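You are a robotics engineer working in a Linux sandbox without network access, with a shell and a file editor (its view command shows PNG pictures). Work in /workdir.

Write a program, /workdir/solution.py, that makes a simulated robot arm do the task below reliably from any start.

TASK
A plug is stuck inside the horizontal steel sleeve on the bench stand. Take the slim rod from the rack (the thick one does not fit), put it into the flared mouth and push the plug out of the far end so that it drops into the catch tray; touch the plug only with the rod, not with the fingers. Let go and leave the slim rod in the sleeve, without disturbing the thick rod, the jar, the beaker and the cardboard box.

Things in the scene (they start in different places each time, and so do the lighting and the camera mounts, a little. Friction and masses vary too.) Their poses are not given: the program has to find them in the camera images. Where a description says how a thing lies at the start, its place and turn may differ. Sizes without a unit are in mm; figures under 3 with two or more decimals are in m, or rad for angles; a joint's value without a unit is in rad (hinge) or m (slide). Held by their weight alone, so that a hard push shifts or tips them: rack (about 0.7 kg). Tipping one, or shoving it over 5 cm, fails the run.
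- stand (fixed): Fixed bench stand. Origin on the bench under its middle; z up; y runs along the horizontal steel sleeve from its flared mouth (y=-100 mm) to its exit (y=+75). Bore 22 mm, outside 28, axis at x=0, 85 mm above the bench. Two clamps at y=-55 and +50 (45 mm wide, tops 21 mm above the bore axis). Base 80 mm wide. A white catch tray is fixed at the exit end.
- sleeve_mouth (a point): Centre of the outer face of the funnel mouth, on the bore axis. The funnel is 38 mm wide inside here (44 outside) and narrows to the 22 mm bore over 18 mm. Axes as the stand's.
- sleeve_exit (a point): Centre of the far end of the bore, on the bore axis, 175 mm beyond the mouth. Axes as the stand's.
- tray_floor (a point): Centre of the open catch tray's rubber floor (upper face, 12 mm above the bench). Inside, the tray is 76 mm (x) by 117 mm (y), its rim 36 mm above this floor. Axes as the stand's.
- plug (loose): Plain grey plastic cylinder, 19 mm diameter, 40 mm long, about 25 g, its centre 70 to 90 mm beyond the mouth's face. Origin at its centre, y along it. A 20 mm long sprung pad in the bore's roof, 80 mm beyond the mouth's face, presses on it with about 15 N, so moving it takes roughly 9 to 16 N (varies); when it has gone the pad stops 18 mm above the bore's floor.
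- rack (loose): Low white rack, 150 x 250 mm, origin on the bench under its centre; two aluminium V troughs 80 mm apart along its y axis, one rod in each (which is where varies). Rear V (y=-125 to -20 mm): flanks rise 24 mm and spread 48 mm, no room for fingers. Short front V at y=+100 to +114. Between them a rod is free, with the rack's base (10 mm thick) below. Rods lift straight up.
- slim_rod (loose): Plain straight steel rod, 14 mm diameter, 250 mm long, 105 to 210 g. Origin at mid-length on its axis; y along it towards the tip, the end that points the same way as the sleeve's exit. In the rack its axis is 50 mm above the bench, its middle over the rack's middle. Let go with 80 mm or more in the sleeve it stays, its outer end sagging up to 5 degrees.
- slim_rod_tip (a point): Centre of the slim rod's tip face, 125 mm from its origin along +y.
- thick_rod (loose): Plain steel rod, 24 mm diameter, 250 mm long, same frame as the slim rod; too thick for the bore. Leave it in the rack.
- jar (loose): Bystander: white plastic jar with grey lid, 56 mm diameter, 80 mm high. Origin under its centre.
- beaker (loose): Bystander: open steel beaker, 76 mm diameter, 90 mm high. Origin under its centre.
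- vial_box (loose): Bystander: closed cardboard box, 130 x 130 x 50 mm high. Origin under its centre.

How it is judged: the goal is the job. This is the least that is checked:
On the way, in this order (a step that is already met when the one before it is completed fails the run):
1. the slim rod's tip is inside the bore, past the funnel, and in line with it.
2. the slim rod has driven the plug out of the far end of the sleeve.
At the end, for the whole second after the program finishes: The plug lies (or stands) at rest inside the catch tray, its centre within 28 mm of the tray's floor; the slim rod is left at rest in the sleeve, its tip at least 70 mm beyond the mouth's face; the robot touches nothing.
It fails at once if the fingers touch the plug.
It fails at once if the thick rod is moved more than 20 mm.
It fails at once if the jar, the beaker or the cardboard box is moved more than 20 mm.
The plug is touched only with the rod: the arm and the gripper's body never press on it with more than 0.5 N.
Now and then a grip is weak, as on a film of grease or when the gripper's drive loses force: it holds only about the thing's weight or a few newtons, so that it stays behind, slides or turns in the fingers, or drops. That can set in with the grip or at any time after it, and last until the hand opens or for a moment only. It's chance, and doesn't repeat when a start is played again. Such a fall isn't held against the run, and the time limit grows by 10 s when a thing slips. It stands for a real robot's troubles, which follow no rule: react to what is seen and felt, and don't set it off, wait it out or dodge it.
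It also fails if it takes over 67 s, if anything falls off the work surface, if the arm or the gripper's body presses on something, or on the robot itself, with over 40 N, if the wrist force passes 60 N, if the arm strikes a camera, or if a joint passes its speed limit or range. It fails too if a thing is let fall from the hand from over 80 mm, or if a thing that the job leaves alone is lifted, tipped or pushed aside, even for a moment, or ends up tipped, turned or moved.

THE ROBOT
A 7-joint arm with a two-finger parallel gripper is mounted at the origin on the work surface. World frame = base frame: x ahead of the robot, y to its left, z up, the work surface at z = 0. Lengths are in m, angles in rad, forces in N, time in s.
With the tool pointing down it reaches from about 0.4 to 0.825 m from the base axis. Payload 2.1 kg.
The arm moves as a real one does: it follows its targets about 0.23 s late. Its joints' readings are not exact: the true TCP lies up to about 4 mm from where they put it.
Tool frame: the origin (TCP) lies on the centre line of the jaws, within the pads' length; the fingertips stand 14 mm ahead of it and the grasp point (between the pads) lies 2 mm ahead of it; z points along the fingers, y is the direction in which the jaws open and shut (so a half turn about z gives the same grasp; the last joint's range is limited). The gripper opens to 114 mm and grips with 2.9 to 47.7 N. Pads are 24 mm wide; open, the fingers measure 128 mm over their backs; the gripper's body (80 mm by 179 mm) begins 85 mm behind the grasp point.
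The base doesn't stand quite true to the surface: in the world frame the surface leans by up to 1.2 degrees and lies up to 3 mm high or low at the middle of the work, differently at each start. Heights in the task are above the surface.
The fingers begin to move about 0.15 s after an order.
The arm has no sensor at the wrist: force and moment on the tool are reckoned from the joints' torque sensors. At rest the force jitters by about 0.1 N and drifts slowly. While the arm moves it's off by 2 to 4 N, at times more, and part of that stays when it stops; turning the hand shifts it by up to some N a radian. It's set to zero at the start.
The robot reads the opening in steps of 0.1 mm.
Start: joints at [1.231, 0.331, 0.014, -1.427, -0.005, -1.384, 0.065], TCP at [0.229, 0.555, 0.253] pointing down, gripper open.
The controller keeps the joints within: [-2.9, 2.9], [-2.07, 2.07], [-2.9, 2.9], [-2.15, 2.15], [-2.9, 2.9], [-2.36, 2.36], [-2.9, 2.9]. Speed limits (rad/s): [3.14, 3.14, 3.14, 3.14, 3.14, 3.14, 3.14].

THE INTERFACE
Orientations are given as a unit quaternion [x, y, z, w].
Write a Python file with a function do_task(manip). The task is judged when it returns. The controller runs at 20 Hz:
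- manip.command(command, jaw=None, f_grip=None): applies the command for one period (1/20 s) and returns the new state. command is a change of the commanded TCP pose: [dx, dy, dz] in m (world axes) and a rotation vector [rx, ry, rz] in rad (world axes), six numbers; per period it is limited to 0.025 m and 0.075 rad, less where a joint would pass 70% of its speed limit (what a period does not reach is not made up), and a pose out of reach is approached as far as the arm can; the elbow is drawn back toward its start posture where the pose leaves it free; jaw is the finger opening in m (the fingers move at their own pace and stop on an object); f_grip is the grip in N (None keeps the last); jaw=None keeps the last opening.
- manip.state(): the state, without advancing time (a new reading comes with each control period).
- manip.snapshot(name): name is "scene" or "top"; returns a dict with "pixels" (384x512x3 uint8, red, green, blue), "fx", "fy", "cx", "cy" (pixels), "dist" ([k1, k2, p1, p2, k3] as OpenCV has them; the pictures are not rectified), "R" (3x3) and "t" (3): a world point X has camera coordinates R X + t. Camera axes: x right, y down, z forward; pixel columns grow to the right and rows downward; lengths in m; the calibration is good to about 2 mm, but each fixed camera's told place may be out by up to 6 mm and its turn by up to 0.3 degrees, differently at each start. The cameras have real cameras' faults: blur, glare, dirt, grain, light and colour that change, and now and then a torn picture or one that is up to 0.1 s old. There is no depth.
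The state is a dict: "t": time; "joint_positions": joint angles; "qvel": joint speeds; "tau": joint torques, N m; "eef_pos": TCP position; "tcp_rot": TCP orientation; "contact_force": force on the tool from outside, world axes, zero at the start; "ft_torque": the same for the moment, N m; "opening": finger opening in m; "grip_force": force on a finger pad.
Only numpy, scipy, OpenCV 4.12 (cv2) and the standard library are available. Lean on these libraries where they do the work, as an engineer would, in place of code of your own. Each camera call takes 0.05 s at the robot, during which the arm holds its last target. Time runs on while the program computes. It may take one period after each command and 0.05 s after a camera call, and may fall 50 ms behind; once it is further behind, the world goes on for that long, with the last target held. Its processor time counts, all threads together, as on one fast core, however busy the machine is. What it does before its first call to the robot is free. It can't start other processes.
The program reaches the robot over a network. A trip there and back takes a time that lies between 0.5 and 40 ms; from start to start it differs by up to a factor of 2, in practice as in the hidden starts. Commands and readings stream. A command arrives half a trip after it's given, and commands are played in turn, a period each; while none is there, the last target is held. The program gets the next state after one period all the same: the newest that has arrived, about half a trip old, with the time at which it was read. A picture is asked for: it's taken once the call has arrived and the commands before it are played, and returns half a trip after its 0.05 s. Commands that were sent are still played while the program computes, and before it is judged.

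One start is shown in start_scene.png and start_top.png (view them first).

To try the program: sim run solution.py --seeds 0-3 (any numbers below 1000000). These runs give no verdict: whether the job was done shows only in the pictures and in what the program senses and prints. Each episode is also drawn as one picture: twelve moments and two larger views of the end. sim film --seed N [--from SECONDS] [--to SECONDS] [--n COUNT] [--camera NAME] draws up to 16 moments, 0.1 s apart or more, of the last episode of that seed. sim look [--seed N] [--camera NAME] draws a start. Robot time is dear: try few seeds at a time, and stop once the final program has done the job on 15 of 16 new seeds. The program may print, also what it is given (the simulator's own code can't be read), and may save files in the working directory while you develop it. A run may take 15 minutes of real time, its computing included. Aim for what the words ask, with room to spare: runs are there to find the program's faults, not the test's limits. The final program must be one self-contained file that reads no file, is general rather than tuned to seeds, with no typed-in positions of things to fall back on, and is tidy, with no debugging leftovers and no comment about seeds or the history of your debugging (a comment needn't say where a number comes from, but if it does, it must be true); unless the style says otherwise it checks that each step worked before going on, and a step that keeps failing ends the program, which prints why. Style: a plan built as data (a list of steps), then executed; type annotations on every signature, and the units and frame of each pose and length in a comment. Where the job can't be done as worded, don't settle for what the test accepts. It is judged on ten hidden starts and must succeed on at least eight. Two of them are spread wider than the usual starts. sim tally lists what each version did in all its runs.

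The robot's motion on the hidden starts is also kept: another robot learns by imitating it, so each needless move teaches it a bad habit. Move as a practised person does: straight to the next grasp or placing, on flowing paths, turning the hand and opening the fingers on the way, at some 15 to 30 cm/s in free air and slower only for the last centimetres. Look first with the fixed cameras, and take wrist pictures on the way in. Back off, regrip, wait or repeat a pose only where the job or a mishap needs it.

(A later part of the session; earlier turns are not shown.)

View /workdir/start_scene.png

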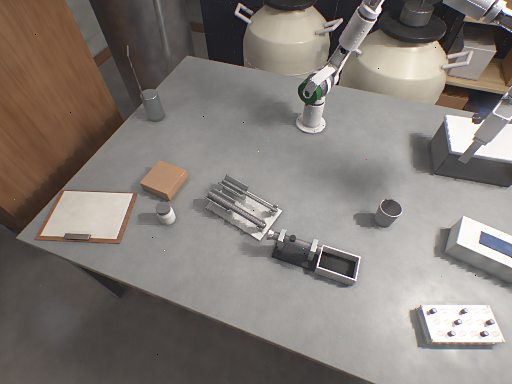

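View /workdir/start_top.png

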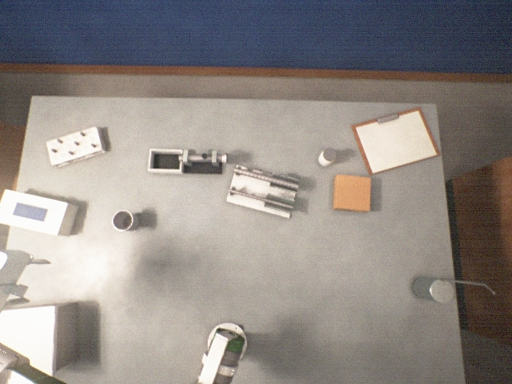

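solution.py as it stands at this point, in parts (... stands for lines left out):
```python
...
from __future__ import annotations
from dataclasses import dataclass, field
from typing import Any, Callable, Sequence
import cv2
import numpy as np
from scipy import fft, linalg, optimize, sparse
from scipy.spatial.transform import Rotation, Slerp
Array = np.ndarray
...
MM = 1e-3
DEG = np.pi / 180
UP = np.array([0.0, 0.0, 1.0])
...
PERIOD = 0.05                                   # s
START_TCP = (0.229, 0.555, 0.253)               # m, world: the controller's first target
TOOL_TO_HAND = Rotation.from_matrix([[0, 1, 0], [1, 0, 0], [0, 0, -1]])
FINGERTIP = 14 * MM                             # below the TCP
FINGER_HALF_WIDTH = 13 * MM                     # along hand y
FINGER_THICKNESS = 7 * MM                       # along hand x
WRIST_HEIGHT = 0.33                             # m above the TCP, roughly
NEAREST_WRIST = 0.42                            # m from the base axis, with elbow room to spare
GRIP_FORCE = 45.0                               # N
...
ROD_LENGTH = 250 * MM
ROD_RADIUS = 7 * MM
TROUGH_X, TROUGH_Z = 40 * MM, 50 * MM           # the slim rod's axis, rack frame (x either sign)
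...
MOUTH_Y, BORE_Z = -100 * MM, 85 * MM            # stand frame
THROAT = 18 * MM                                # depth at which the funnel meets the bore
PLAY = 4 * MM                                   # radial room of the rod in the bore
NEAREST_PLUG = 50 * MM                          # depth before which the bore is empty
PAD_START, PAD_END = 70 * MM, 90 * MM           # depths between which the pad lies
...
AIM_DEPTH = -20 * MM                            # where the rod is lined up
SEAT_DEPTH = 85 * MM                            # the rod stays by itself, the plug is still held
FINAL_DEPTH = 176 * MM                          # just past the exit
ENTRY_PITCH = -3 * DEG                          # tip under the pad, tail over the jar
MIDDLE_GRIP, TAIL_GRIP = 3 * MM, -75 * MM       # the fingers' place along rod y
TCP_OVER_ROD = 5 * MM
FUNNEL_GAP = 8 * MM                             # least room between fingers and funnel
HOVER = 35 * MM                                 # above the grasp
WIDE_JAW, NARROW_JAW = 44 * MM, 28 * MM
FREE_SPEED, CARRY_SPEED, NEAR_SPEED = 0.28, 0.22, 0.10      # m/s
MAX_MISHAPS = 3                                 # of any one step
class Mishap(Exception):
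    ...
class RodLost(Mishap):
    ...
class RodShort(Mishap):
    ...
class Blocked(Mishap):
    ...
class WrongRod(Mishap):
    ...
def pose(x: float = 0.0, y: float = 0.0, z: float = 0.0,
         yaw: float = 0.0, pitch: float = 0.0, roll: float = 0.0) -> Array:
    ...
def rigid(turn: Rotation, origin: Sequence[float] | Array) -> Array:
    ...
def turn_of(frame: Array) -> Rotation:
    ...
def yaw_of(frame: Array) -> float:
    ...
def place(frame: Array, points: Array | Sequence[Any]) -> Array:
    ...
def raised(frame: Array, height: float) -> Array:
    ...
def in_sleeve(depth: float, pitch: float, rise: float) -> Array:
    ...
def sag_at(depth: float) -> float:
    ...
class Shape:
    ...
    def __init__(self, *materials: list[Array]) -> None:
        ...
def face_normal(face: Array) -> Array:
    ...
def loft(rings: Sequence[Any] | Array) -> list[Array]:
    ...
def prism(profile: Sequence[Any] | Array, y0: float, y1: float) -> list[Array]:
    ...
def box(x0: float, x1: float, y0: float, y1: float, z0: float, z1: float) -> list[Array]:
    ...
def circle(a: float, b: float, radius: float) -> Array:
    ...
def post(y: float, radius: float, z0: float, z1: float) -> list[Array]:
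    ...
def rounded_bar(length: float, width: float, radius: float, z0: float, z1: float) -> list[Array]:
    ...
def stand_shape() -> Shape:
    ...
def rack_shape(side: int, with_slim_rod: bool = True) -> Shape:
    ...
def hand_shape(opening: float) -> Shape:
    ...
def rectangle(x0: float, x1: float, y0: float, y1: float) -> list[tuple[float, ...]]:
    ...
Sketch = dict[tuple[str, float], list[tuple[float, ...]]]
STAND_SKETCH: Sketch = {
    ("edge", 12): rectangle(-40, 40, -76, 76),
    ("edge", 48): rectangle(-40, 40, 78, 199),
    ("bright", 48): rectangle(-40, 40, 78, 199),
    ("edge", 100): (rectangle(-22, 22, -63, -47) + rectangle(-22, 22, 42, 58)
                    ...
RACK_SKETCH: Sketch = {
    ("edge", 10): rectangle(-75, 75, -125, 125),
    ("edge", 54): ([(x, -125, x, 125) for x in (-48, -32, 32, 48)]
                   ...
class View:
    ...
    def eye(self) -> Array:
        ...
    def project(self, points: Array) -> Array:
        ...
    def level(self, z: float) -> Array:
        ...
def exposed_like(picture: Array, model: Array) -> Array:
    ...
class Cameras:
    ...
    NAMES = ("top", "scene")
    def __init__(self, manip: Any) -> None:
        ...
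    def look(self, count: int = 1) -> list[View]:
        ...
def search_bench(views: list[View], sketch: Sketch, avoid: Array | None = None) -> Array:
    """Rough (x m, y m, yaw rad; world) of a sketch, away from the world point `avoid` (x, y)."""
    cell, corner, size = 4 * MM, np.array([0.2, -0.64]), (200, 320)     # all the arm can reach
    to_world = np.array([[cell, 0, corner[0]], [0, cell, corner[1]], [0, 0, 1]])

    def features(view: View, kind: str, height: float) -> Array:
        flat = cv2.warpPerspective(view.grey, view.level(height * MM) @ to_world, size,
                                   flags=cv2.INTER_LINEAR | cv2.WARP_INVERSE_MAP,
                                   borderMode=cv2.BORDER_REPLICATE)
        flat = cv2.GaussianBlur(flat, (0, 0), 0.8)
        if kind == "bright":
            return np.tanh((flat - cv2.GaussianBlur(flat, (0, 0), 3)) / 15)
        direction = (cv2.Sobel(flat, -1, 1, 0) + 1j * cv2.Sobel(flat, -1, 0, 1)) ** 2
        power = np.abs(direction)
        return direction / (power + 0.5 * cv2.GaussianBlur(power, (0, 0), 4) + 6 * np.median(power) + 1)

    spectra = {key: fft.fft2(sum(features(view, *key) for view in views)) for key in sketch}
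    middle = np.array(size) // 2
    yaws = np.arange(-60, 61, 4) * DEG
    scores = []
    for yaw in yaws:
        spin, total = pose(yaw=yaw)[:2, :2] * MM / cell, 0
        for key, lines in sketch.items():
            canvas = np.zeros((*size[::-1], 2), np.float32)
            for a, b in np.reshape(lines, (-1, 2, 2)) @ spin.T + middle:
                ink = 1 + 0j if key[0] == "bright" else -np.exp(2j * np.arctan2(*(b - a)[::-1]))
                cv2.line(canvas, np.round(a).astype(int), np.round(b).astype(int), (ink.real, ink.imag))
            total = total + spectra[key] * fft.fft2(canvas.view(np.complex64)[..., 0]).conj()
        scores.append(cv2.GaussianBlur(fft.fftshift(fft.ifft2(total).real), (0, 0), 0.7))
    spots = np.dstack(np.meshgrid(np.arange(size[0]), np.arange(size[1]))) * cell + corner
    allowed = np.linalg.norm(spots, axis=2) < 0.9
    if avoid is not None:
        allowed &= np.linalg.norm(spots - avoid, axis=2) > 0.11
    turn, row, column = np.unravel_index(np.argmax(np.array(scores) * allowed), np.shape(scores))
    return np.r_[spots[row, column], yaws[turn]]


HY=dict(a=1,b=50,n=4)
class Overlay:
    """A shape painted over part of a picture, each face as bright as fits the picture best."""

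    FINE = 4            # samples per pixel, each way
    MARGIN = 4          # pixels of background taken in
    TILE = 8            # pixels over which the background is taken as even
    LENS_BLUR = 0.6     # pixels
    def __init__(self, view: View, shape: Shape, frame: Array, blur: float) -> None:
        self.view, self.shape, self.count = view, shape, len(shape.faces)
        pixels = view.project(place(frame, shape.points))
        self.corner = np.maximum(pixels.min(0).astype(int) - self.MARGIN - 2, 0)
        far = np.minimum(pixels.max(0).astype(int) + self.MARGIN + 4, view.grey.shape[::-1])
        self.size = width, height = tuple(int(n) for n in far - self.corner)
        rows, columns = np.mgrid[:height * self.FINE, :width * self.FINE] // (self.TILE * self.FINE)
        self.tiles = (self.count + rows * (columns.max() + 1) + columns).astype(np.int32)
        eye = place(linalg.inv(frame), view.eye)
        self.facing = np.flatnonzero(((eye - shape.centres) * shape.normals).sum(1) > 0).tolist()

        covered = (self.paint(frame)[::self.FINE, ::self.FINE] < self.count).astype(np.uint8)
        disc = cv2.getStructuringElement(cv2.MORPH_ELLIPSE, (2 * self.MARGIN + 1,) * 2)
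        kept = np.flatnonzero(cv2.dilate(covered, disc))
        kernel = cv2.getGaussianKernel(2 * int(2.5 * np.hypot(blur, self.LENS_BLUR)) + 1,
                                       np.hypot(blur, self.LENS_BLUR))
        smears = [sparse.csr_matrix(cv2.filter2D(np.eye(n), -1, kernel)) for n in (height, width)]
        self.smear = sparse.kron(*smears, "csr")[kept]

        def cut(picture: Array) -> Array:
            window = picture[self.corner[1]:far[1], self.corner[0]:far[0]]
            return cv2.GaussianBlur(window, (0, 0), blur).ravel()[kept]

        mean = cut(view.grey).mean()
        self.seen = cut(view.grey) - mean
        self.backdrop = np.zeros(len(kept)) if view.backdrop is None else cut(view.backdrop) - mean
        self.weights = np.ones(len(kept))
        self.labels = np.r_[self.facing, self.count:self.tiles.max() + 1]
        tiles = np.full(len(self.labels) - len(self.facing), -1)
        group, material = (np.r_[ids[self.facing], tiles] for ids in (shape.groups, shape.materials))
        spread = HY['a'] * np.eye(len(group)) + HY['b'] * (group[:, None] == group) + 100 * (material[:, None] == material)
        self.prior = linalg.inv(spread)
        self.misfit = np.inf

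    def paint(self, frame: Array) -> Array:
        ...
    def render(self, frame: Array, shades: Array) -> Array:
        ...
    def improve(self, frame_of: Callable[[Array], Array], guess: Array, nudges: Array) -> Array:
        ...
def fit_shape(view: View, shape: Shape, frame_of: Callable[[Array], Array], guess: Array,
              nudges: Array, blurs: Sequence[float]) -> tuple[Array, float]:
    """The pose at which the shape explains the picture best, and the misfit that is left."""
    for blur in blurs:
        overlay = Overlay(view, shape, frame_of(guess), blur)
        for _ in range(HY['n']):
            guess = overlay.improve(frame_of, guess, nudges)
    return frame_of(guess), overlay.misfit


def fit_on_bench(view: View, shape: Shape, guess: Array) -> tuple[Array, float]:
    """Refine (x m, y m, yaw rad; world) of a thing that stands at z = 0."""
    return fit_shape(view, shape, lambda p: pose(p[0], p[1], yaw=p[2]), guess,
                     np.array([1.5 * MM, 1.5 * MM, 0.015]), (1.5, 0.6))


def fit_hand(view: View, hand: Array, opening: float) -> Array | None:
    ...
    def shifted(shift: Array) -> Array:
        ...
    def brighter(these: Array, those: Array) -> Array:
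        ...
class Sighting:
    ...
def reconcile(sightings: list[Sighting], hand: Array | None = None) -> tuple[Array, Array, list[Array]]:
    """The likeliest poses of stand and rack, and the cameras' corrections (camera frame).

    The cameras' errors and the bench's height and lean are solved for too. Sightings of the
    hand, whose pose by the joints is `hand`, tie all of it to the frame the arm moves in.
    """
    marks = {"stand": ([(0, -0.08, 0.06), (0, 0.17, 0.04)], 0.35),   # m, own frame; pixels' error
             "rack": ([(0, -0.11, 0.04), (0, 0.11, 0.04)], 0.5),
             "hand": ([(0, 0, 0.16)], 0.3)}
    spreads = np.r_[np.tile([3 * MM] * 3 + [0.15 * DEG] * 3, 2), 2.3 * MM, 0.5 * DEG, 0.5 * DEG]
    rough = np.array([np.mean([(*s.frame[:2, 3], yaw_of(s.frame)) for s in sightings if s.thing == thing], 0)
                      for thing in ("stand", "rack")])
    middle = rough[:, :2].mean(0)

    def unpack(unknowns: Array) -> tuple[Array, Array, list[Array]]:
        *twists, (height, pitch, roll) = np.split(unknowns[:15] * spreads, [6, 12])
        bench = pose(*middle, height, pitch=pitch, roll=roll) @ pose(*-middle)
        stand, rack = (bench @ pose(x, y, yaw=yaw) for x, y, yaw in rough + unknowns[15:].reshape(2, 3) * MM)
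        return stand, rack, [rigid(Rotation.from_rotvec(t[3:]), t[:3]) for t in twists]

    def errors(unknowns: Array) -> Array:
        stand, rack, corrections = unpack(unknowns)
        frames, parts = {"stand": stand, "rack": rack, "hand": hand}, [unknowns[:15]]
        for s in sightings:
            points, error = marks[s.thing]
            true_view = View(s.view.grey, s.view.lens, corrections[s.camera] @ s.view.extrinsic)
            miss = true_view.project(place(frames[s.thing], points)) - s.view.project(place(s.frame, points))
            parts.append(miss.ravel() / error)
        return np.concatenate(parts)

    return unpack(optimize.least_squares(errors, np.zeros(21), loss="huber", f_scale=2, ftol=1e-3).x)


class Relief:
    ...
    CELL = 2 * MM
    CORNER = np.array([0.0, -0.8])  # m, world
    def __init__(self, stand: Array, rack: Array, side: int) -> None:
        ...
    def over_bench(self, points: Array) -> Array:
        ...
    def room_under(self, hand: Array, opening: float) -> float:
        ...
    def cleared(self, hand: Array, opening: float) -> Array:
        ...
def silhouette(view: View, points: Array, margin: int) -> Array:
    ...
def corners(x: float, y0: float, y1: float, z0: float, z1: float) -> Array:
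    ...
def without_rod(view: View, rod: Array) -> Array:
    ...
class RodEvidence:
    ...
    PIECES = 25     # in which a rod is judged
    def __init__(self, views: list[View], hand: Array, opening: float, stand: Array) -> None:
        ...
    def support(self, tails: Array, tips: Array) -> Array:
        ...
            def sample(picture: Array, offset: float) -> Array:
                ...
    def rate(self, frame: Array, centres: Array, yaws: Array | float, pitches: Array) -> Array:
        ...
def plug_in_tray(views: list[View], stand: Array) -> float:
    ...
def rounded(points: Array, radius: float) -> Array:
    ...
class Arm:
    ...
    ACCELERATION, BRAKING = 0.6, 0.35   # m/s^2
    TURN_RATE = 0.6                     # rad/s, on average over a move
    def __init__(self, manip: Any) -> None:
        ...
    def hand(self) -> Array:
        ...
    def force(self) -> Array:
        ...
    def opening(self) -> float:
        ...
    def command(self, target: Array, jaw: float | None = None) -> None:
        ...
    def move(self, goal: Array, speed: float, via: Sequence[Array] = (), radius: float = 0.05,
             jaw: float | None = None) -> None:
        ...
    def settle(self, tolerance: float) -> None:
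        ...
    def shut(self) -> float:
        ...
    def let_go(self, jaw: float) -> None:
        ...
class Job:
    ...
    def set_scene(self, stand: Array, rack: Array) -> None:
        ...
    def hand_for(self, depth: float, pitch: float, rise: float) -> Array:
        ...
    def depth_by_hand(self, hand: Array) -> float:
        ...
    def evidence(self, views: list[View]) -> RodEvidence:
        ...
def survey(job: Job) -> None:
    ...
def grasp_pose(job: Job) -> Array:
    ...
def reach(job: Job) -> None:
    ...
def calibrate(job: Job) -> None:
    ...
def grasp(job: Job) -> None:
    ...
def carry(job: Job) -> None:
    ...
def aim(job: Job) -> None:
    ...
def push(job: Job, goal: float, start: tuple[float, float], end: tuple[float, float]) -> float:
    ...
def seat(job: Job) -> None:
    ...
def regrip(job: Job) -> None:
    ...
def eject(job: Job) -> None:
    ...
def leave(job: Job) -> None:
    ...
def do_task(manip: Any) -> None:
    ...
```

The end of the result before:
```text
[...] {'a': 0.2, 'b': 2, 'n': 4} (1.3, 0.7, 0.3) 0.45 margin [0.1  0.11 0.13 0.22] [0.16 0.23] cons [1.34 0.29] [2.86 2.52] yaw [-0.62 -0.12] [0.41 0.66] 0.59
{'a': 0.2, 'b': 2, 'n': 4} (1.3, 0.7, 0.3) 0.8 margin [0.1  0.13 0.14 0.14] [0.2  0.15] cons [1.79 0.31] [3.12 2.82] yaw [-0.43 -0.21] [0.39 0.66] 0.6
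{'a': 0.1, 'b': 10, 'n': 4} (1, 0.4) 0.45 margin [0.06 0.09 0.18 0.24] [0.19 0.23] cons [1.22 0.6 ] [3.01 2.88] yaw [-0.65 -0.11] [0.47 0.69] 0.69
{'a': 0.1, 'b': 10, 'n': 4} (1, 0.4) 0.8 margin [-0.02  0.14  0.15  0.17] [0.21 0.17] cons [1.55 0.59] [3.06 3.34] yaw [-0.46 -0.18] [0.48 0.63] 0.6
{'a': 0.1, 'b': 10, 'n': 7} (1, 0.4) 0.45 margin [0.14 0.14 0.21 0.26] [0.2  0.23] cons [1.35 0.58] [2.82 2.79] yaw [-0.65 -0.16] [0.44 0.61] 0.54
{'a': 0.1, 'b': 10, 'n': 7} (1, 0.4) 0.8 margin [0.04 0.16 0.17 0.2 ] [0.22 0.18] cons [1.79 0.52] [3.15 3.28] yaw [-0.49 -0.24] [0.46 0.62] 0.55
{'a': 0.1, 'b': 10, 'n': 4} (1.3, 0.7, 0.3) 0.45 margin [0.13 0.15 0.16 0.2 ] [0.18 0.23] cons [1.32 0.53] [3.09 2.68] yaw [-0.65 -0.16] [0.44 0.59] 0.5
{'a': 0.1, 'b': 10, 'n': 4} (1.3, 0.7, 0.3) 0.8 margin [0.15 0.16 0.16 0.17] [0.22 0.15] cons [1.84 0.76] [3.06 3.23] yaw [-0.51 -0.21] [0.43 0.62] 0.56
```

```bash
cd /workdir; python3 - <<'E'
s=open('solution.py').read()
s=s.replace("HY=dict(a=1,b=50,n=4)\n","").replace("range(HY['n'])","range(4)")
s=s.replace("""        spread = HY['a'] * np.eye(len(group)) + HY['b'] * (group[:, None] == group) + 100 * (material[:, None] == material)
        self.prior = linalg.inv(spread)
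""","""        # Faces of one material tend to be equally bright, the more so if they face the same way.
        self.prior = linalg.inv(0.2 * np.eye(len(group)) + 3 * (group[:, None] == group)
                                + 100 * (material[:, None] == material))
""").replace("LENS_BLUR = 0.6 ","LENS_BLUR = 0.5 ").replace("(1.5, 0.6))","(1.3, 0.7, 0.4))").replace("0.04)], 0.35)","0.04)], 0.45)")
open('solution.py','w').write(s)
E
cat > devtail.py <<'E'

# ---- development wrapper
import pickle as _pk, uuid as _uuid, sys as _sys
_real_do_task=do_task
_FAULT=None
class _Proxy:
    def __init__(s,m): s.m=m; s.log=[]; s.shots=[]; s.job=None; s.fs={}
    def _where(s):
        f=_sys._getframe(2); tag=None
        while f:
            j=f.f_locals.get('job')
            if j is not None and f.f_code.co_name not in('do_task','execute'): tag=f.f_code.co_name; s.job=j
            f=f.f_back
        return tag
    def state(s): return s.m.state()
    def command(s,c,jaw=None,f_grip=None):
        tag=s._where()
        if _FAULT: c,jaw,f_grip=_FAULT(s,tag,c,jaw,f_grip)
        st=s.m.command(c,jaw,f_grip); s.log.append((tag,s.job.arm.target.copy(),jaw,st)); return st
    def snapshot(s,n):
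        tag=s._where(); p=s.m.snapshot(n); j=s.job
        s.shots.append((tag,n,p,s.m.state(),{k:getattr(j,k,None) for k in('stand','rack','side','rod','hold','depth')},list(j.cameras.corrections))); return p
def do_task(manip):
    p=_Proxy(manip)
    try: _real_do_task(p)
    except Exception as e:
        import traceback; print(traceback.format_exc()[-900:])
    n=_uuid.uuid4().hex[:6]; _pk.dump((p.log,p.shots),open('/workdir/logs/t%s.pkl'%n,'wb')); print('NAME',n)
E
cat > go.sh <<'E'
#!/bin/bash
# go.sh seeds [faultfile] [prefix]
cd /workdir; cat solution.py devtail.py $2 > dev.py; sim run dev.py --seeds $1 > log.txt; P=${3:-r} python3 - <<'X'
import re,os
t=open('/workdir/log.txt').read()
for s,n in re.findall(r'seed (\d+):.*?NAME (\w+)',t,re.S): os.rename(f'/workdir/logs/t{n}.pkl',f'/workdir/logs/{os.environ["P"]}{int(s):03d}.pkl')
print(re.sub(r'.*NAME.*\n|  printed:\n|\(forces smoothed.*?\)','',t))
X
E
chmod +x go.sh
cat > tr.py <<'E'
import pickle,sys
from solution import *
np.set_printoptions(linewidth=200,suppress=True,precision=1)
log,shots=pickle.load(open('logs/%s.pkl'%sys.argv[1],'rb')); S=linalg.inv(shots[-1][4]['stand']); k=int(sys.argv[2]); only=sys.argv[3:]
for i,(tag,T,jaw,st) in enumerate(log):
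    if (i%k==0 or tag!=log[i-1][0]) and (not only or tag in only):
        H=S@rigid(Rotation.from_quat(st['tcp_rot'])*TOOL_TO_HAND,st['eef_pos'])
        print('%-9s %.2f'%(tag,st['t']),'cmd',(S@T)[:3,3]*1e3,'at',H[:3,3]*1e3,turn_of(H).as_euler('ZXY',True),'F',S[:3,:3]@st['contact_force'],'%.1f %.0f'%(st['opening']*1e3,st['grip_force']))
E
./go.sh 5-8
```

```text
seed 5: ran (16.46 s, 0.73 s of it while the program computed)
  peaks : {'wrist_N': 7.9, 'joint_speed': 0.28}
    resist 4.726078940803389
    plug [np.float32(22.396605), np.float32(58.446465)]
    plug [np.float32(29.407759), np.float32(72.58173)]
seed 6: ran (16.58 s, 0.82 s of it while the program computed)
  peaks : {'wrist_N': 8.22, 'joint_speed': 0.23}
    resist 5.214866311004614
    plug [np.float32(41.117973), np.float32(71.88519)]
    plug [np.float32(36.117096), np.float32(59.035576)]
seed 7: ran (16.13 s, 0.81 s of it while the program computed)
  peaks : {'wrist_N': 8.83, 'joint_speed': 0.29}
    resist 6.6707875897283015
    plug [np.float32(37.006557), np.float32(38.978035)]
    plug [np.float32(48.257603), np.float32(41.137672)]
seed 8: ran (15.9 s, 0.78 s of it while the program computed)
  peaks : {'wrist_N': 6.93, 'joint_speed': 0.23}
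    resist 4.269500123250186
    plug [np.float32(42.385765), np.float32(61.854847)]
    plug [np.float32(36.130455), np.float32(64.29015)]
seed 5 drawn, picture: /workdir/pics/film_30_5.png
seed 6 drawn, picture: /workdir/pics/film_30_6.png
seed 7 drawn, picture: /workdir/pics/film_30_7.png
seed 8 drawn, picture: /workdir/pics/film_30_8.png
4 run
```

View /workdir/pics/film_30_7.png

```bash
cd /workdir; python3 tr.py r007 3; python3 tr.py r008 2 seat regrip eject leave; sim tally
```

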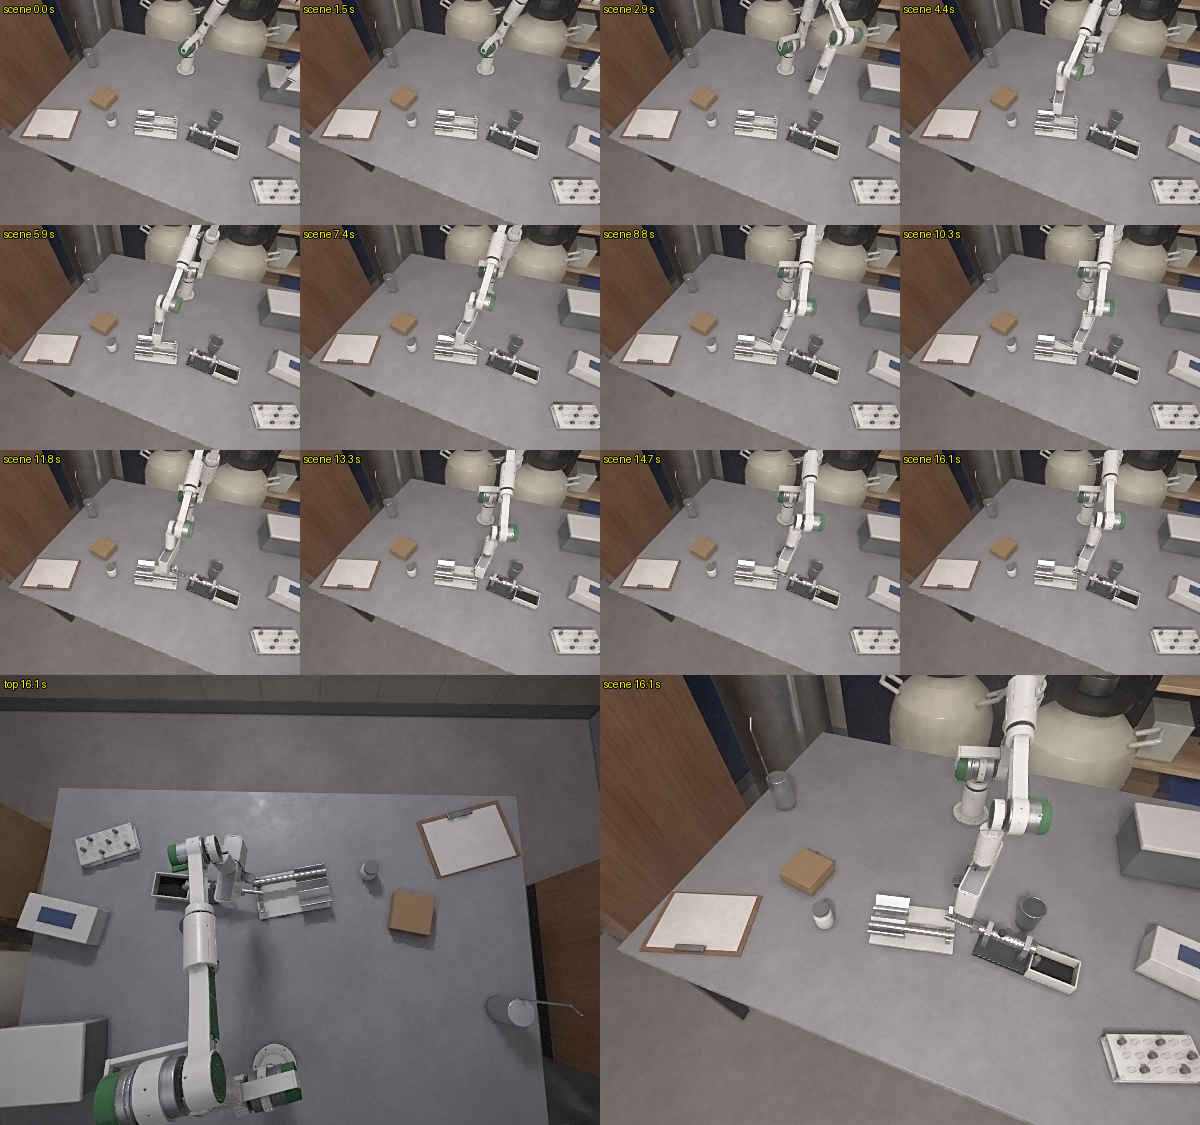

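```text
reach     1.09 cmd [-360.6  294.5  251.5] at [-362.9  296.1  250.8] [-17.8   0.1   0.3] F [0.1 1.6 0.4] 113.6 0
reach     1.24 cmd [-357.2  288.8  250.9] at [-362.8  296.   251.4] [-17.7   0.2   0.3] F [-0.2  1.5 -0.1] 110.6 0
reach     1.39 cmd [-346.9  271.6  249. ] at [-360.7  290.8  251.9] [-17.    0.2   0.2] F [-0.9  0.6 -0.4] 92.4 0
reach     1.54 cmd [-329.8  243.   245.9] at [-348.8  273.1  249.5] [-16.3   0.1  -0. ] F [-1.2 -0.1  0.1] 72.2 0
reach     1.69 cmd [-308.5  207.3  242. ] at [-332.1  246.7  246.9] [-15.1   0.1  -0. ] F [-1.  -0.6  0.8] 51.9 0
reach     1.84 cmd [-287.1  171.5  238.2] at [-311.5  213.8  243.6] [-13.3   0.1  -0.1] F [-0.5  0.3  0.8] 44.4 0
reach     1.99 cmd [-265.7  135.7  234.3] at [-290.2  178.8  240. ] [-11.2   0.1  -0.1] F [-0.1  1.  -0.2] 44.0 0
reach     2.14 cmd [-244.3  100.   230.4] at [-268.6  143.2  236.2] [-9.1  0.1 -0.1] F [-0.1  0.2  0.5] 44.0 0
reach     2.29 cmd [-223.    64.2  226.5] at [-247.1  107.5  232.3] [-7.   0.1 -0.1] F [ 1.1  0.1 -0.5] 44.0 0
reach     2.44 cmd [-201.6   28.4  222.7] at [-225.7   71.7  228.4] [-5.   0.1 -0.1] F [-0.   0.8  1. ] 44.0 0
reach     2.59 cmd [-180.2   -7.4  218.8] at [-204.2   36.   224.5] [-3.   0.1 -0.2] F [-0.6  0.7 -0. ] 44.0 0
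reach     2.74 cmd [-158.8  -43.2  214.9] at [-182.8    0.3  220.6] [-1.1  0.1 -0.2] F [-1.   1.4  0.1] 44.0 0
reach     2.89 cmd [-137.5  -78.9  211. ] at [-161.4  -35.4  217.5] [ 0.9  0.2 -0.2] F [ 0.1  0.7 -0.1] 44.0 0
reach     3.04 cmd [-116.1 -114.7  207.2] at [-140.3  -71.3  214.1] [ 2.9  0.2 -0.3] F [-0.9  0.9  0.3] 44.0 0
reach     3.19 cmd [ -94.7 -150.5  203.3] at [-121.2 -108.1  208.3] [ 4.9  0.1 -0. ] F [-1.1  0.7  0.9] 44.0 0
reach     3.34 cmd [ -73.4 -186.1  197.8] at [ -99.7 -143.4  204.3] [ 6.9  0.1 -0.1] F [-0.9 -0.   0.2] 44.0 0
reach     3.49 cmd [ -52.9 -220.5  186. ] at [ -78.5 -178.6  198.3] [ 8.9  0.1 -0.1] F [-0.7  0.2  0.9] 44.0 0
reach     3.64 cmd [ -35.4 -249.8  165.4] at [ -58.  -212.5  187. ] [10.8  0.1 -0.2] F [-1.7  0.5  0.4] 44.0 0
reach     3.79 cmd [ -25.  -267.2  140.2] at [ -40.9 -243.9  168.5] [12.4  0.  -0.2] F [-0.1  0.5 -0.1] 44.0 0
reach     3.94 cmd [ -20.5 -274.8  117.1] at [ -27.4 -263.9  147.3] [13.8 -0.1 -0.4] F [0.  0.2 1. ] 44.0 0
reach     4.09 cmd [ -19.1 -277.1  100.4] at [ -21.4 -274.1  125.4] [15.1 -0.1 -0.4] F [-1.1  0.9  1.2] 44.0 0
reach     4.24 cmd [ -18.9 -277.4   91.3] at [ -19.7 -276.9  106.6] [16.  -0.  -0.2] F [-1.6 -0.5  0.4] 44.0 0
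reach     4.39 cmd [ -18.9 -277.5   89.6] at [ -19.4 -276.7   95.4] [16.6  0.  -0.1] F [-1.1  1.5 -0.4] 44.0 0
reach     4.54 cmd [ -18.9 -277.5   89.6] at [ -19.2 -275.9   91. ] [16.9  0.  -0. ] F [-0.3  1.5  1. ] 44.0 0
calibrate 4.69 cmd [ -18.9 -277.5   89.6] at [ -19.2 -276.9   89.4] [16.9  0.   0. ] F [-0.5  2.1  0.7] 44.0 0
grasp     4.82 cmd [ -18.9 -277.5   89.6] at [ -19.4 -277.4   88.7] [16.8  0.   0.1] F [-0.6  1.6  1.8] 44.0 0
grasp     4.87 cmd [ -18.6 -277.5   88.9] at [ -19.4 -277.5   88.4] [16.8  0.   0.1] F [-0.6  1.7  1.7] 44.0 0
grasp     5.02 cmd [ -15.2 -277.1   79.2] at [ -18.4 -277.6   87.4] [16.8  0.  -0. ] F [-0.8  1.1  2.4] 44.0 0
grasp     5.17 cmd [ -12.3 -276.9   65.3] at [ -15.6 -277.4   79.5] [16.8 -0.  -0.1] F [-1.6  1.   0.5] 44.0 0
grasp     5.32 cmd [ -11.7 -276.8   56.6] at [ -13.4 -277.2   67.5] [16.8 -0.  -0. ] F [-1.5  0.6 -0. ] 44.0 0
grasp     5.47 cmd [ -11.7 -276.8   55. ] at [ -12.6 -277.1   59. ] [16.8  0.   0. ] F [-0.6  1.5 -0. ] 44.0 0
grasp     5.62 cmd [ -11.7 -276.8   55. ] at [ -12.2 -277.1   55.8] [16.8  0.   0. ] F [-1.8  1.  -0.2] 44.0 0
grasp     5.77 cmd [ -11.7 -276.8   55. ] at [ -12.1 -277.1   54.7] [16.8  0.   0. ] F [-0.9  1.2  0.6] 29.3 0
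grasp     5.92 cmd [ -11.7 -276.8   55. ] at [ -12.4 -277.2   54. ] [17.1 -0.   0.1] F [-0.6  1.4  2.9] 13.1 45
carry     6.02 cmd [ -11.7 -276.8   55. ] at [ -12.4 -277.2   54. ] [17.  -0.   0.2] F [-0.7  1.   4.6] 13.1 45
carry     6.07 cmd [ -11.7 -276.8   55.7] at [ -12.4 -277.2   54. ] [17.   0.   0.2] F [-0.8  1.1  4.4] 13.1 45
carry     6.22 cmd [ -11.7 -276.8   66.2] at [ -12.5 -276.9   55. ] [16.2 -0.   0.1] F [-0.9  1.7 -0.7] 13.1 45
carry     6.37 cmd [ -11.1 -275.    88.4] at [ -15.2 -277.3   63.3] [13.7 -0.3  0.4] F [-2.1  0.9 -1.2] 13.1 45
carry     6.52 cmd [  -6.2 -260.2  100.3] at [ -15.  -275.    80.5] [ 9.3 -1.1  0.7] F [-0.6 -0.2 -0.5] 13.1 45
carry     6.67 cmd [  -2.  -247.6   99.2] at [ -10.4 -263.9   91.7] [ 4.7 -1.9  0.5] F [ 0.2  1.3 -0.4] 13.1 45
carry     6.82 cmd [  -0.1 -241.9   97.9] at [  -5.6 -251.7   96.5] [ 1.7 -2.4  0.1] F [ 0.5 -0.3 -0.5] 13.1 45
carry     6.97 cmd [   0.  -241.5   97.9] at [  -3.7 -246.2   97. ] [ 0.1 -2.8  0.1] F [-1.1 -0.7 -0.8] 13.1 45
seat      7.17 cmd [   0.  -241.5   97.9] at [  -1.5 -242.9   97.3] [-0.2 -2.9  0. ] F [-0.7  0.3 -0.6] 13.1 45
seat      7.22 cmd [  -0.  -240.    97.8] at [  -1.2 -242.4   97.3] [-0.2 -3.  -0. ] F [-0.9  0.4 -0.3] 13.1 45
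seat      7.38 cmd [   0.  -230.    97.3] at [  -0.7 -239.8   97.2] [-0.2 -3.  -0. ] F [-1.2  0.5  0.1] 13.1 45
seat      7.53 cmd [  -0.  -219.5   96.7] at [  -0.4 -232.2   96.8] [-0.2 -3.   0. ] F [-0.7 -0.4 -1.2] 13.1 45
seat      7.67 cmd [  -0.  -209.    96.2] at [  -0.5 -220.7   96.3] [ 0. -3.  0.] F [-0.1  1.1  0.1] 13.1 45
seat      7.83 cmd [   0.  -198.5   95.6] at [  -0.4 -210.4   95.7] [ 0. -3.  0.] F [-0.2  0.5 -1.4] 13.1 45
seat      7.97 cmd [   0.  -188.    95.1] at [  -0.4 -200.2   95.2] [ 0. -3. -0.] F [-0.6  0.7 -0.6] 13.1 45
seat      8.12 cmd [   0.  -177.6   94.5] at [  -0.4 -189.9   94.7] [-0. -3.  0.] F [-1.6 -0.3 -1.8] 13.1 45
seat      8.28 cmd [  -0.  -167.1   94. ] at [  -0.3 -179.5   94.1] [-0. -3. -0.] F [-0.2 -0.4 -2.4] 13.1 45
seat      8.43 cmd [  -0.  -157.4   93.5] at [  -0.3 -169.1   93.6] [ 0.3 -3.   0. ] F [-0.7 -0.2 -1. ] 13.1 45
seat      8.57 cmd [   0.  -150.1   93.1] at [  -0.4 -159.6   93.1] [ 0.3 -3.   0. ] F [-0.7 -0.8 -0.1] 13.1 45
seat      8.72 cmd [   0.  -144.9   92.8] at [  -2.1 -155.4   93.1] [-0.4 -3.3  0.3] F [-1.  -2.  -0.2] 13.1 45
seat      8.88 cmd [   0.  -140.6   92.6] at [  -0.8 -155.3   93.2] [-0.1 -3.7  0.2] F [-1.5 -4.  -0.5] 13.1 45
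seat      9.03 cmd [   0.  -136.4   92.4] at [  -0.8 -153.2   92.8] [-0.3 -3.8  0.2] F [-2.3 -6.   1.3] 13.1 45
seat      9.18 cmd [   0.  -132.6   92.2] at [  -0.5 -149.3   92.5] [-0.3 -3.8  0.2] F [-2.9 -6.5  1.2] 13.1 45
seat      9.32 cmd [   0.  -128.8   92. ] at [  -0.5 -146.    92.4] [-0.3 -3.8  0.2] F [-2.8 -8.2  0.9] 13.1 45
seat      9.47 cmd [   0.  -125.1   91.8] at [  -0.3 -142.8   92.3] [-0.3 -3.9  0.2] F [-3.6 -8.1  2.4] 13.1 45
seat      9.62 cmd [  -0.  -121.3   91.6] at [  -0.3 -139.1   92.1] [-0.3 -3.9  0.2] F [-3.  -7.   2.6] 13.1 45
seat      9.78 cmd [  -0.  -122.8   90.8] at [  -0.3 -133.3   91.7] [-0.3 -3.6  0.2] F [-3.2 -4.3  1.6] 13.1 45
seat      9.93 cmd [  -0.  -133.8   87.7] at [  -0.6 -115.8   89.6] [ 0.5 -1.8  0. ] F [-0.9  2.   0.6] 13.1 45
seat      10.07 cmd [  -0.  -139.7   86.1] at [  -0.6 -127.7   87.2] [ 0.3 -0.5  0.2] F [-2.1  1.   2.7] 13.1 45
regrip    10.22 cmd [  -0.  -140.1   86. ] at [  -0.6 -136.1   86.1] [0.1 0.5 0.1] F [-2.6  1.6  0.6] 13.1 45
regrip    10.32 cmd [  -0.  -140.1   86. ] at [  -0.6 -138.4   85.8] [0.  0.8 0.1] F [-2.1  0.7  2. ] 13.1 45
regrip    10.47 cmd [  -0.  -140.1   86. ] at [   2.4 -140.5   85.5] [-0.2  1.  -0.4] F [-0.5  1.9  0.1] 25.7 0
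regrip    10.62 cmd [   0.  -146.5   85.3] at [   1.  -140.7   85.3] [-0.1  1.1 -0.2] F [-0.1  1.6 -0.1] 27.9 0
regrip    10.78 cmd [  -0.  -165.1   83.4] at [  -0.1 -147.3   84.6] [ 0.1  1.3 -0. ] F [-0.4  0.4  0.9] 28.0 0
regrip    10.93 cmd [   0.  -185.5   81.2] at [  -0.3 -162.3   83. ] [ 0.2  1.8 -0. ] F [0.8 1.5 2.1] 28.0 0
regrip    11.07 cmd [  -0.  -199.2   79.8] at [  -0.1 -181.4   81.1] [0.1 2.4 0. ] F [-0.2  0.4  0.4] 28.0 0
regrip    11.22 cmd [  -0.  -205.4   79.2] at [  -0.1 -196.4   79.7] [-0.1  2.8  0. ] F [-1.   0.7  0.1] 28.0 0
regrip    11.38 cmd [   0.  -205.8   79.1] at [  -0.1 -204.4   79. ] [-0.2  3.1 -0. ] F [ 1.  -0.7 -0.3] 28.0 0
regrip    11.53 cmd [   0.  -205.8   79.1] at [  -0.6 -206.6   78.9] [-0.2  3.1  0. ] F [ 1.7 -1.  -0.4] 19.7 0
regrip    11.68 cmd [   0.  -205.8   79.1] at [  -2.1 -206.4   78.7] [0.  3.1 0.3] F [ 1.1 -1.4  0.5] 13.1 45
eject     11.72 cmd [   0.  -205.8   79.1] at [  -1.9 -206.4   78.8] [0.  3.1 0.2] F [ 0.2 -1.   0.7] 13.1 45
eject     11.82 cmd [  -0.  -201.4   80.8] at [  -1.6 -206.4   78.8] [0.  3.1 0.2] F [-0.1 -0.6  0.5] 13.1 45
eject     11.97 cmd [   0.  -190.9   84.5] at [  -1.9 -204.6   79.5] [-0.2  2.3  0.2] F [ 0.3 -1.1  0.3] 13.1 45
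eject     12.12 cmd [  -0.  -180.3   87.5] at [  -1.9 -193.2   82.4] [-0.2  1.5  0.2] F [ 0.4 -0.2  0.1] 13.1 45
eject     12.28 cmd [   0.  -169.8   87.5] at [  -1.4 -179.8   85.8] [0.1 0.6 0. ] F [ 0.2  0.7 -0.5] 13.1 45
eject     12.43 cmd [   0.  -159.3   87.5] at [  -0.8 -170.2   87.9] [ 0.1  0.2 -0.1] F [-1.   0.2 -0.9] 13.1 45
eject     12.57 cmd [   0.  -149.1   87.5] at [  -0.5 -160.7   88. ] [ 0.   0.1 -0.1] F [-1.3  1.2 -0.9] 13.1 45
eject     12.72 cmd [   0.  -140.9   87.5] at [  -0.6 -151.3   87.6] [ 0.  0. -0.] F [-1.2  1.   1.5] 13.1 45
eject     12.88 cmd [   0.  -134.7   87.5] at [  -0.7 -143.3   87.5] [ 0. -0.  0.] F [-1.1  0.5  1.4] 13.1 45
eject     13.03 cmd [   0.  -130.4   87.5] at [  -0.7 -137.    87.4] [ 0. -0.  0.] F [-3.3 -0.5  3.4] 13.1 45
eject     13.18 cmd [  -0.  -126.6   87.5] at [  -0.6 -132.2   87.4] [-0. -0.  0.] F [-2.5 -1.3  4.8] 13.1 45
eject     13.32 cmd [  -0.1 -122.9   87.5] at [  -0.6 -128.1   87.5] [-0. -0.  0.] F [-3.5 -2.3  5.2] 13.1 45
eject     13.47 cmd [  -0.1 -121.    87.4] at [  -0.5 -124.1   87.3] [-0.1  0.   0. ] F [-2.5 -1.   4.6] 13.1 45
leave     13.72 cmd [  -0.  -124.    86.5] at [  -0.8 -122.8   86.8] [ 0.1 -0.   0.1] F [-3.9 -1.7  5.4] 13.1 45
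leave     13.88 cmd [  -0.  -124.    86.5] at [   1.  -121.9   86.4] [-0.1  0.1 -0.2] F [-0.1 -0.1  0.1] 16.1 0
leave     14.03 cmd [  -0.  -124.    89.5] at [   2.  -121.5   86.1] [ 0.   0.2 -0.4] F [ 0.3  0.6 -0.7] 34.3 0
leave     14.18 cmd [  -0.  -124.   105.1] at [  -0.7 -122.6   87.6] [0.  0.  0.1] F [-1.4 -0.9 -0.8] 43.5 0
leave     14.32 cmd [  -0.  -123.9  128.8] at [  -0.7 -122.8  102.6] [0.  0.  0.1] F [-0.2 -0.8  0.5] 44.0 0
leave     14.47 cmd [  -0.  -123.9  145.7] at [   0.1 -123.4  123.8] [ 0.  0. -0.] F [-0.9  0.4  0.5] 44.0 0
leave     14.62 cmd [  -0.  -123.9  154.8] at [   0.1 -123.8  140.9] [ 0.   0.  -0.1] F [-1.1  0.2 -1.3] 44.0 0
seat      7.29 cmd [  -0.  -241.5   97.9] at [  -1.6 -242.1   97.5] [-0.4 -3.  -0.1] F [ 1.4 -0.1 -2.3] 13.1 45
seat      7.34 cmd [   0.  -240.    97.8] at [  -1.2 -242.1   97.5] [-0.3 -3.  -0.1] F [ 1.6 -0.7 -1.6] 13.1 45
seat      7.44 cmd [   0.  -233.5   97.4] at [  -0.9 -241.7   97.4] [-0.3 -3.  -0. ] F [ 1.4 -1.1 -1.1] 13.1 45
seat      7.54 cmd [  -0.  -226.5   97.1] at [  -1.2 -240.4   97.3] [-0.5 -3.1  0.1] F [ 1.5 -1.7 -0.7] 13.1 45
seat      7.64 cmd [   0.  -219.5   96.7] at [  -1.5 -233.4   97. ] [-0.6 -3.   0.3] F [ 1.1  1.2 -0.6] 13.1 45
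seat      7.74 cmd [   0.  -212.5   96.3] at [   1.3 -226.    96.2] [-0.5 -3.  -0.1] F [ 2.6  0.3 -0.7] 13.1 45
seat      7.84 cmd [  -0.  -205.5   96. ] at [   1.2 -218.3   95.4] [-0.3 -3.  -0.1] F [ 1.3 -0.4 -0.9] 13.1 45
seat      7.94 cmd [   0.  -198.5   95.6] at [  -0.6 -211.    95.2] [-0.2 -3.   0.2] F [ 2.5 -0.8 -1.5] 13.1 45
seat      8.04 cmd [  -0.  -191.5   95.2] at [  -1.4 -203.9   95. ] [-0.2 -3.   0.2] F [ 1.5 -1.4 -0.9] 13.1 45
seat      8.14 cmd [  -0.  -184.5   94.9] at [  -0.8 -196.8   94.9] [-0.2 -3.   0.1] F [ 2.5 -1.1 -1.9] 13.1 45
seat      8.24 cmd [  -0.  -177.6   94.5] at [  -0.7 -189.8   94.6] [-0.1 -3.   0.1] F [ 2.9  0.4 -2.1] 13.1 45
seat      8.34 cmd [  -0.  -170.6   94.1] at [  -0.6 -182.8   94.4] [-0.1 -3.   0. ] F [ 2.5 -0.3 -1.6] 13.1 45
seat      8.44 cmd [  -0.  -163.6   93.8] at [  -0.5 -175.9   94. ] [-0.1 -3.   0. ] F [ 1.9  0.2 -1.1] 13.1 45
seat      8.54 cmd [   0.  -157.5   93.5] at [  -0.5 -169.    93.6] [-0.1 -3.   0. ] F [ 1.7 -0.  -0.3] 13.1 45
seat      8.64 cmd [   0.  -152.3   93.2] at [  -0.4 -162.7   93.4] [-0.1 -3.1  0. ] F [ 2.4 -1.4 -1. ] 13.1 45
seat      8.74 cmd [   0.  -148.2   93. ] at [  -0.3 -162.4   93.8] [-0.  -3.5 -0. ] F [ 1.9 -2.3 -0.7] 13.1 45
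seat      8.84 cmd [   0.  -144.3   92.8] at [  -0.5 -161.3   93.9] [-0.3 -3.6 -0.1] F [ 1.7 -4.1 -0.2] 13.1 45
seat      8.94 cmd [   0.  -140.5   92.6] at [  -0.5 -156.9   93.8] [-0.4 -3.6 -0.1] F [ 2.3 -5.1 -0.5] 13.1 45
seat      9.04 cmd [   0.  -137.2   92.4] at [  -0.5 -152.7   93.6] [-0.4 -3.5 -0.1] F [ 3.4 -6.3 -2.4] 13.1 45
seat      9.14 cmd [   0.  -134.6   92.3] at [  -0.5 -149.3   93.5] [-0.4 -3.5 -0.1] F [ 3.1 -6.7 -1.9] 13.1 45
seat      9.24 cmd [   0.  -132.1   92.1] at [  -0.5 -146.3   93.4] [-0.4 -3.5 -0.1] F [ 2.  -6.5 -1.5] 13.1 45
seat      9.34 cmd [  -0.  -129.6   92. ] at [  -0.5 -143.5   93.4] [-0.4 -3.5 -0.1] F [ 1.4 -5.2 -1.5] 13.1 45
seat      9.44 cmd [  -0.  -127.1   91.9] at [  -0.5 -140.8   93.3] [-0.4 -3.5 -0.1] F [ 0.7 -4.5 -1.4] 13.1 45
seat      9.54 cmd [   0.  -124.6   91.7] at [  -0.6 -138.1   93.2] [-0.4 -3.5 -0.1] F [ 1.  -4.1 -2.6] 13.1 45
seat      9.64 cmd [  -0.  -124.1   91.4] at [  -0.7 -135.4   93.2] [-0.4 -3.5 -0.1] F [ 1.  -4.3 -1.9] 13.1 45
seat      9.74 cmd [   0.  -129.8   89.5] at [  -0.9 -132.7   92.8] [-0.5 -3.2 -0.1] F [ 2.4 -4.7 -2.2] 13.1 45
seat      9.84 cmd [  -0.  -136.4   87.3] at [  -0.5 -120.4   90.6] [ 0.6 -1.5 -0.1] F [ 1.9  0.9 -2.9] 13.1 45
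seat      9.94 cmd [   0.  -139.7   86.1] at [   2.  -123.    89.2] [ 0.8 -0.4 -0.5] F [ 2.8  0.4 -2.2] 13.1 45
regrip    10.09 cmd [   0.  -140.1   86. ] at [  -1.1 -135.3   87.3] [-0.1  0.5  0.1] F [ 0.2 -0.1 -0.8] 13.1 45
regrip    10.14 cmd [   0.  -140.1   86. ] at [  -0.9 -136.    86.7] [-0.3  0.8  0.1] F [ 0.9  0.4 -1.8] 13.1 45
regrip    10.24 cmd [   0.  -140.1   86. ] at [  -0.3 -138.2   86.3] [-0.   0.9 -0. ] F [ 1.7 -0.  -0.3] 16.1 0
regrip    10.34 cmd [   0.  -140.8   85.9] at [  -0.5 -139.    86.2] [-0.1  1.   0. ] F [ 1.3 -0.   0.4] 25.7 0
regrip    10.44 cmd [   0.  -146.8   85.3] at [  -0.2 -139.5   86. ] [-0.1  1.1 -0. ] F [ 1.7 -0.2  0.2] 27.8 0
regrip    10.54 cmd [   0.  -158.7   84. ] at [  -0.3 -142.2   85.3] [ 0.1  1.2 -0. ] F [2.1 0.4 0.1] 27.9 0
regrip    10.64 cmd [   0.  -173.4   82.4] at [  -0.2 -150.2   84.2] [0.2 1.6 0. ] F [2.5 1.1 1.1] 28.0 0
regrip    10.74 cmd [  -0.  -185.5   81.1] at [  -0.2 -162.7   82.9] [0.2 1.9 0. ] F [ 3.3 -0.3  0.1] 28.0 0
regrip    10.84 cmd [   0.  -194.2   80.1] at [  -0.7 -175.9   81.2] [0.1 2.3 0.1] F [ 2.6 -1.1 -0.4] 28.0 0
regrip    10.94 cmd [   0.  -199.4   79.6] at [  -1.6 -188.2   79.7] [-0.1  2.6  0.1] F [ 1.9 -0.4  0.4] 28.0 0
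regrip    11.04 cmd [  -0.  -201.1   79.4] at [  -2.4 -195.    78.5] [-0.2  2.9  0.2] F [1.5 0.8 0.5] 28.0 0
regrip    11.14 cmd [  -0.  -201.1   79.4] at [  -2.3 -199.    78.1] [-0.2  3.   0.2] F [ 1.8  0.9 -1.9] 28.0 0
regrip    11.24 cmd [  -0.  -201.1   79.4] at [  -1.6 -200.9   78.4] [-0.2  3.1  0.1] F [ 2.   1.5 -1.9] 25.0 0
regrip    11.34 cmd [  -0.  -201.1   79.4] at [  -1.8 -201.6   78.7] [-0.   3.1  0.2] F [-0.2  1.2  0.1] 13.5 17
regrip    11.44 cmd [  -0.  -201.1   79.4] at [  -1.8 -201.6   78.6] [0.  3.2 0.2] F [ 0.2  0.9 -0.2] 13.1 45
eject     11.49 cmd [  -0.  -201.1   79.4] at [  -1.8 -201.6   78.6] [-0.   3.2  0.2] F [ 0.2  0.6 -0.3] 13.1 45
eject     11.54 cmd [  -0.  -199.8   79.9] at [  -1.8 -201.6   78.5] [-0.   3.2  0.2] F [ 0.   0.1 -0.3] 13.1 45
eject     11.64 cmd [  -0.  -193.3   82.3] at [  -1.8 -201.6   78.6] [-0.1  3.   0.2] F [ 0.1 -0.4 -0.1] 13.1 45
eject     11.74 cmd [  -0.  -186.2   84.6] at [  -1.1 -200.1   79.2] [-0.   2.2  0.2] F [ 0.3 -1.1  1.1] 13.1 45
eject     11.84 cmd [  -0.  -179.2   86.7] at [  -0.1 -192.8   81.3] [0.  1.6 0.1] F [-0.5 -0.9  0.7] 13.1 45
eject     11.94 cmd [  -0.  -172.2   87.5] at [   0.5 -183.7   83.8] [-0.1  1.1  0. ] F [ 0.6 -1.6 -0.5] 13.1 45
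eject     12.04 cmd [  -0.  -165.2   87.5] at [   0.9 -173.8   85.6] [ 0.   0.7 -0. ] F [-0.4 -0.9 -0.9] 13.1 45
eject     12.14 cmd [  -0.  -158.2   87.5] at [   1.1 -168.    86.9] [ 0.   0.3 -0.1] F [-0.7 -1.4 -1.1] 13.1 45
eject     12.24 cmd [  -0.  -151.4   87.5] at [   0.7 -162.7   87.1] [-0.1  0.2 -0.1] F [ 1.7 -0.6 -1.2] 13.1 45
eject     12.34 cmd [  -0.  -145.4   87.5] at [   0.4 -156.2   87.2] [-0.1  0.1 -0.1] F [ 1.1 -1.   0.6] 13.1 45
eject     12.44 cmd [  -0.  -140.3   87.5] at [   0.3 -149.5   87.2] [-0.1  0.1 -0.1] F [ 0.5  0.1 -1.3] 13.1 45
eject     12.54 cmd [   0.  -136.2   87.5] at [   0.1 -144.3   87.2] [-0.2  0.  -0.1] F [ 1.7 -0.2 -1.5] 13.1 45
eject     12.64 cmd [  -0.  -133.    87.5] at [  -0.1 -139.8   87.1] [-0.2  0.  -0. ] F [ 1.2 -0.1 -1. ] 13.1 45
eject     12.74 cmd [  -0.  -130.4   87.5] at [  -0.2 -136.1   87.1] [-0.2  0.  -0. ] F [ 2.7 -1.  -1.8] 13.1 45
eject     12.84 cmd [  -0.  -127.9   87.5] at [  -0.4 -133.    87.1] [-0.2  0.  -0. ] F [ 1.2 -0.5 -1.6] 13.1 45
eject     12.94 cmd [  -0.  -125.4   87.5] at [  -0.5 -130.3   87. ] [-0.2  0.  -0. ] F [ 1.7  0.7 -1.9] 13.1 45
eject     13.04 cmd [  -0.  -122.9   87.5] at [  -0.7 -127.7   87. ] [-0.2  0.  -0. ] F [ 2.6 -0.  -2.5] 13.1 45
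eject     13.14 cmd [  -0.  -120.4   87.5] at [  -0.9 -125.1   87. ] [-0.2  0.   0. ] F [ 1.6  0.3 -2. ] 13.1 45
eject     13.24 cmd [  -0.  -122.6   86.9] at [  -1.  -122.8   87. ] [-0.1  0.   0. ] F [ 2.  -0.  -2.9] 13.1 45
leave     13.45 cmd [  -0.  -124.    86.5] at [  -1.1 -122.5   86.9] [-0.  0.  0.] F [ 2.2 -0.4 -2.4] 13.1 45
leave     13.55 cmd [  -0.  -124.    86.5] at [  -0.8 -122.4   86.9] [ 0.  0. -0.] F [ 1.9 -0.8 -2.2] 13.1 45
leave     13.65 cmd [  -0.  -124.    86.5] at [   0.  -122.3   87. ] [-0.3  0.  -0.2] F [ 2.1  0.6 -0.6] 21.5 0
leave     13.75 cmd [  -0.  -124.    87.2] at [  -0.4 -122.8   86.9] [-0.2  0.  -0.1] F [ 1.2  0.7 -0.5] 34.3 0
leave     13.85 cmd [  -0.  -124.    93.2] at [  -0.6 -123.2   87. ] [-0.2  0.  -0. ] F [ 2.1  1.1 -0.7] 42.7 0
leave     13.95 cmd [  -0.  -123.9  105.1] at [  -1.3 -123.7   88.8] [-0.2 -0.   0.2] F [ 1.9  1.4 -1.2] 43.9 0
leave     14.05 cmd [  -0.  -123.9  121.4] at [  -1.4 -124.1   96.7] [-0.2 -0.   0.3] F [ 2.2  1.4 -1.6] 44.0 0
leave     14.15 cmd [  -0.  -123.9  135.3] at [  -0.6 -124.3  109.8] [-0.2  0.   0.2] F [ 1.7 -0.9 -1.6] 44.0 0
leave     14.25 cmd [  -0.  -123.8  145.7] at [  -0.1 -124.2  123.8] [-0.2  0.   0. ] F [ 1.7  0.6 -0.3] 44.0 0
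leave     14.35 cmd [  -0.  -123.8  152.6] at [   0.  -124.3  135.9] [-0.2  0.  -0. ] F [ 3.3 -0.3 -0.2] 44.0 0
leave     14.45 cmd [  -0.  -123.8  156.1] at [  -0.1 -124.4  145.1] [-0.2  0.  -0. ] F [ 2.7  0.6 -0.2] 44.0 0
version 1, grab.py: 2 runs, on seeds 0-1; peak wrist force 0 N, highest fall 0 mm, largest shift of a thing to be left alone 0 mm
version 2, grab.py: 22 runs, on seeds 2-23; peak wrist force 0 N, highest fall 0 mm, largest shift of a thing to be left alone 0 mm
version 3, exp.py: 1 runs, on seeds 2; peak wrist force 9 N, highest fall 25 mm, largest shift of a thing to be left alone 0 mm
version 4, calrun.py: 1 runs, on seeds 22; peak wrist force 1 N, highest fall 0 mm, largest shift of a thing to be left alone 0 mm
version 5, dev.py: 4 runs, on seeds 5-8; peak wrist force 9 N, highest fall 35 mm, largest shift of a thing to be left alone 3 mm
The program as it stands hasn't run.
```

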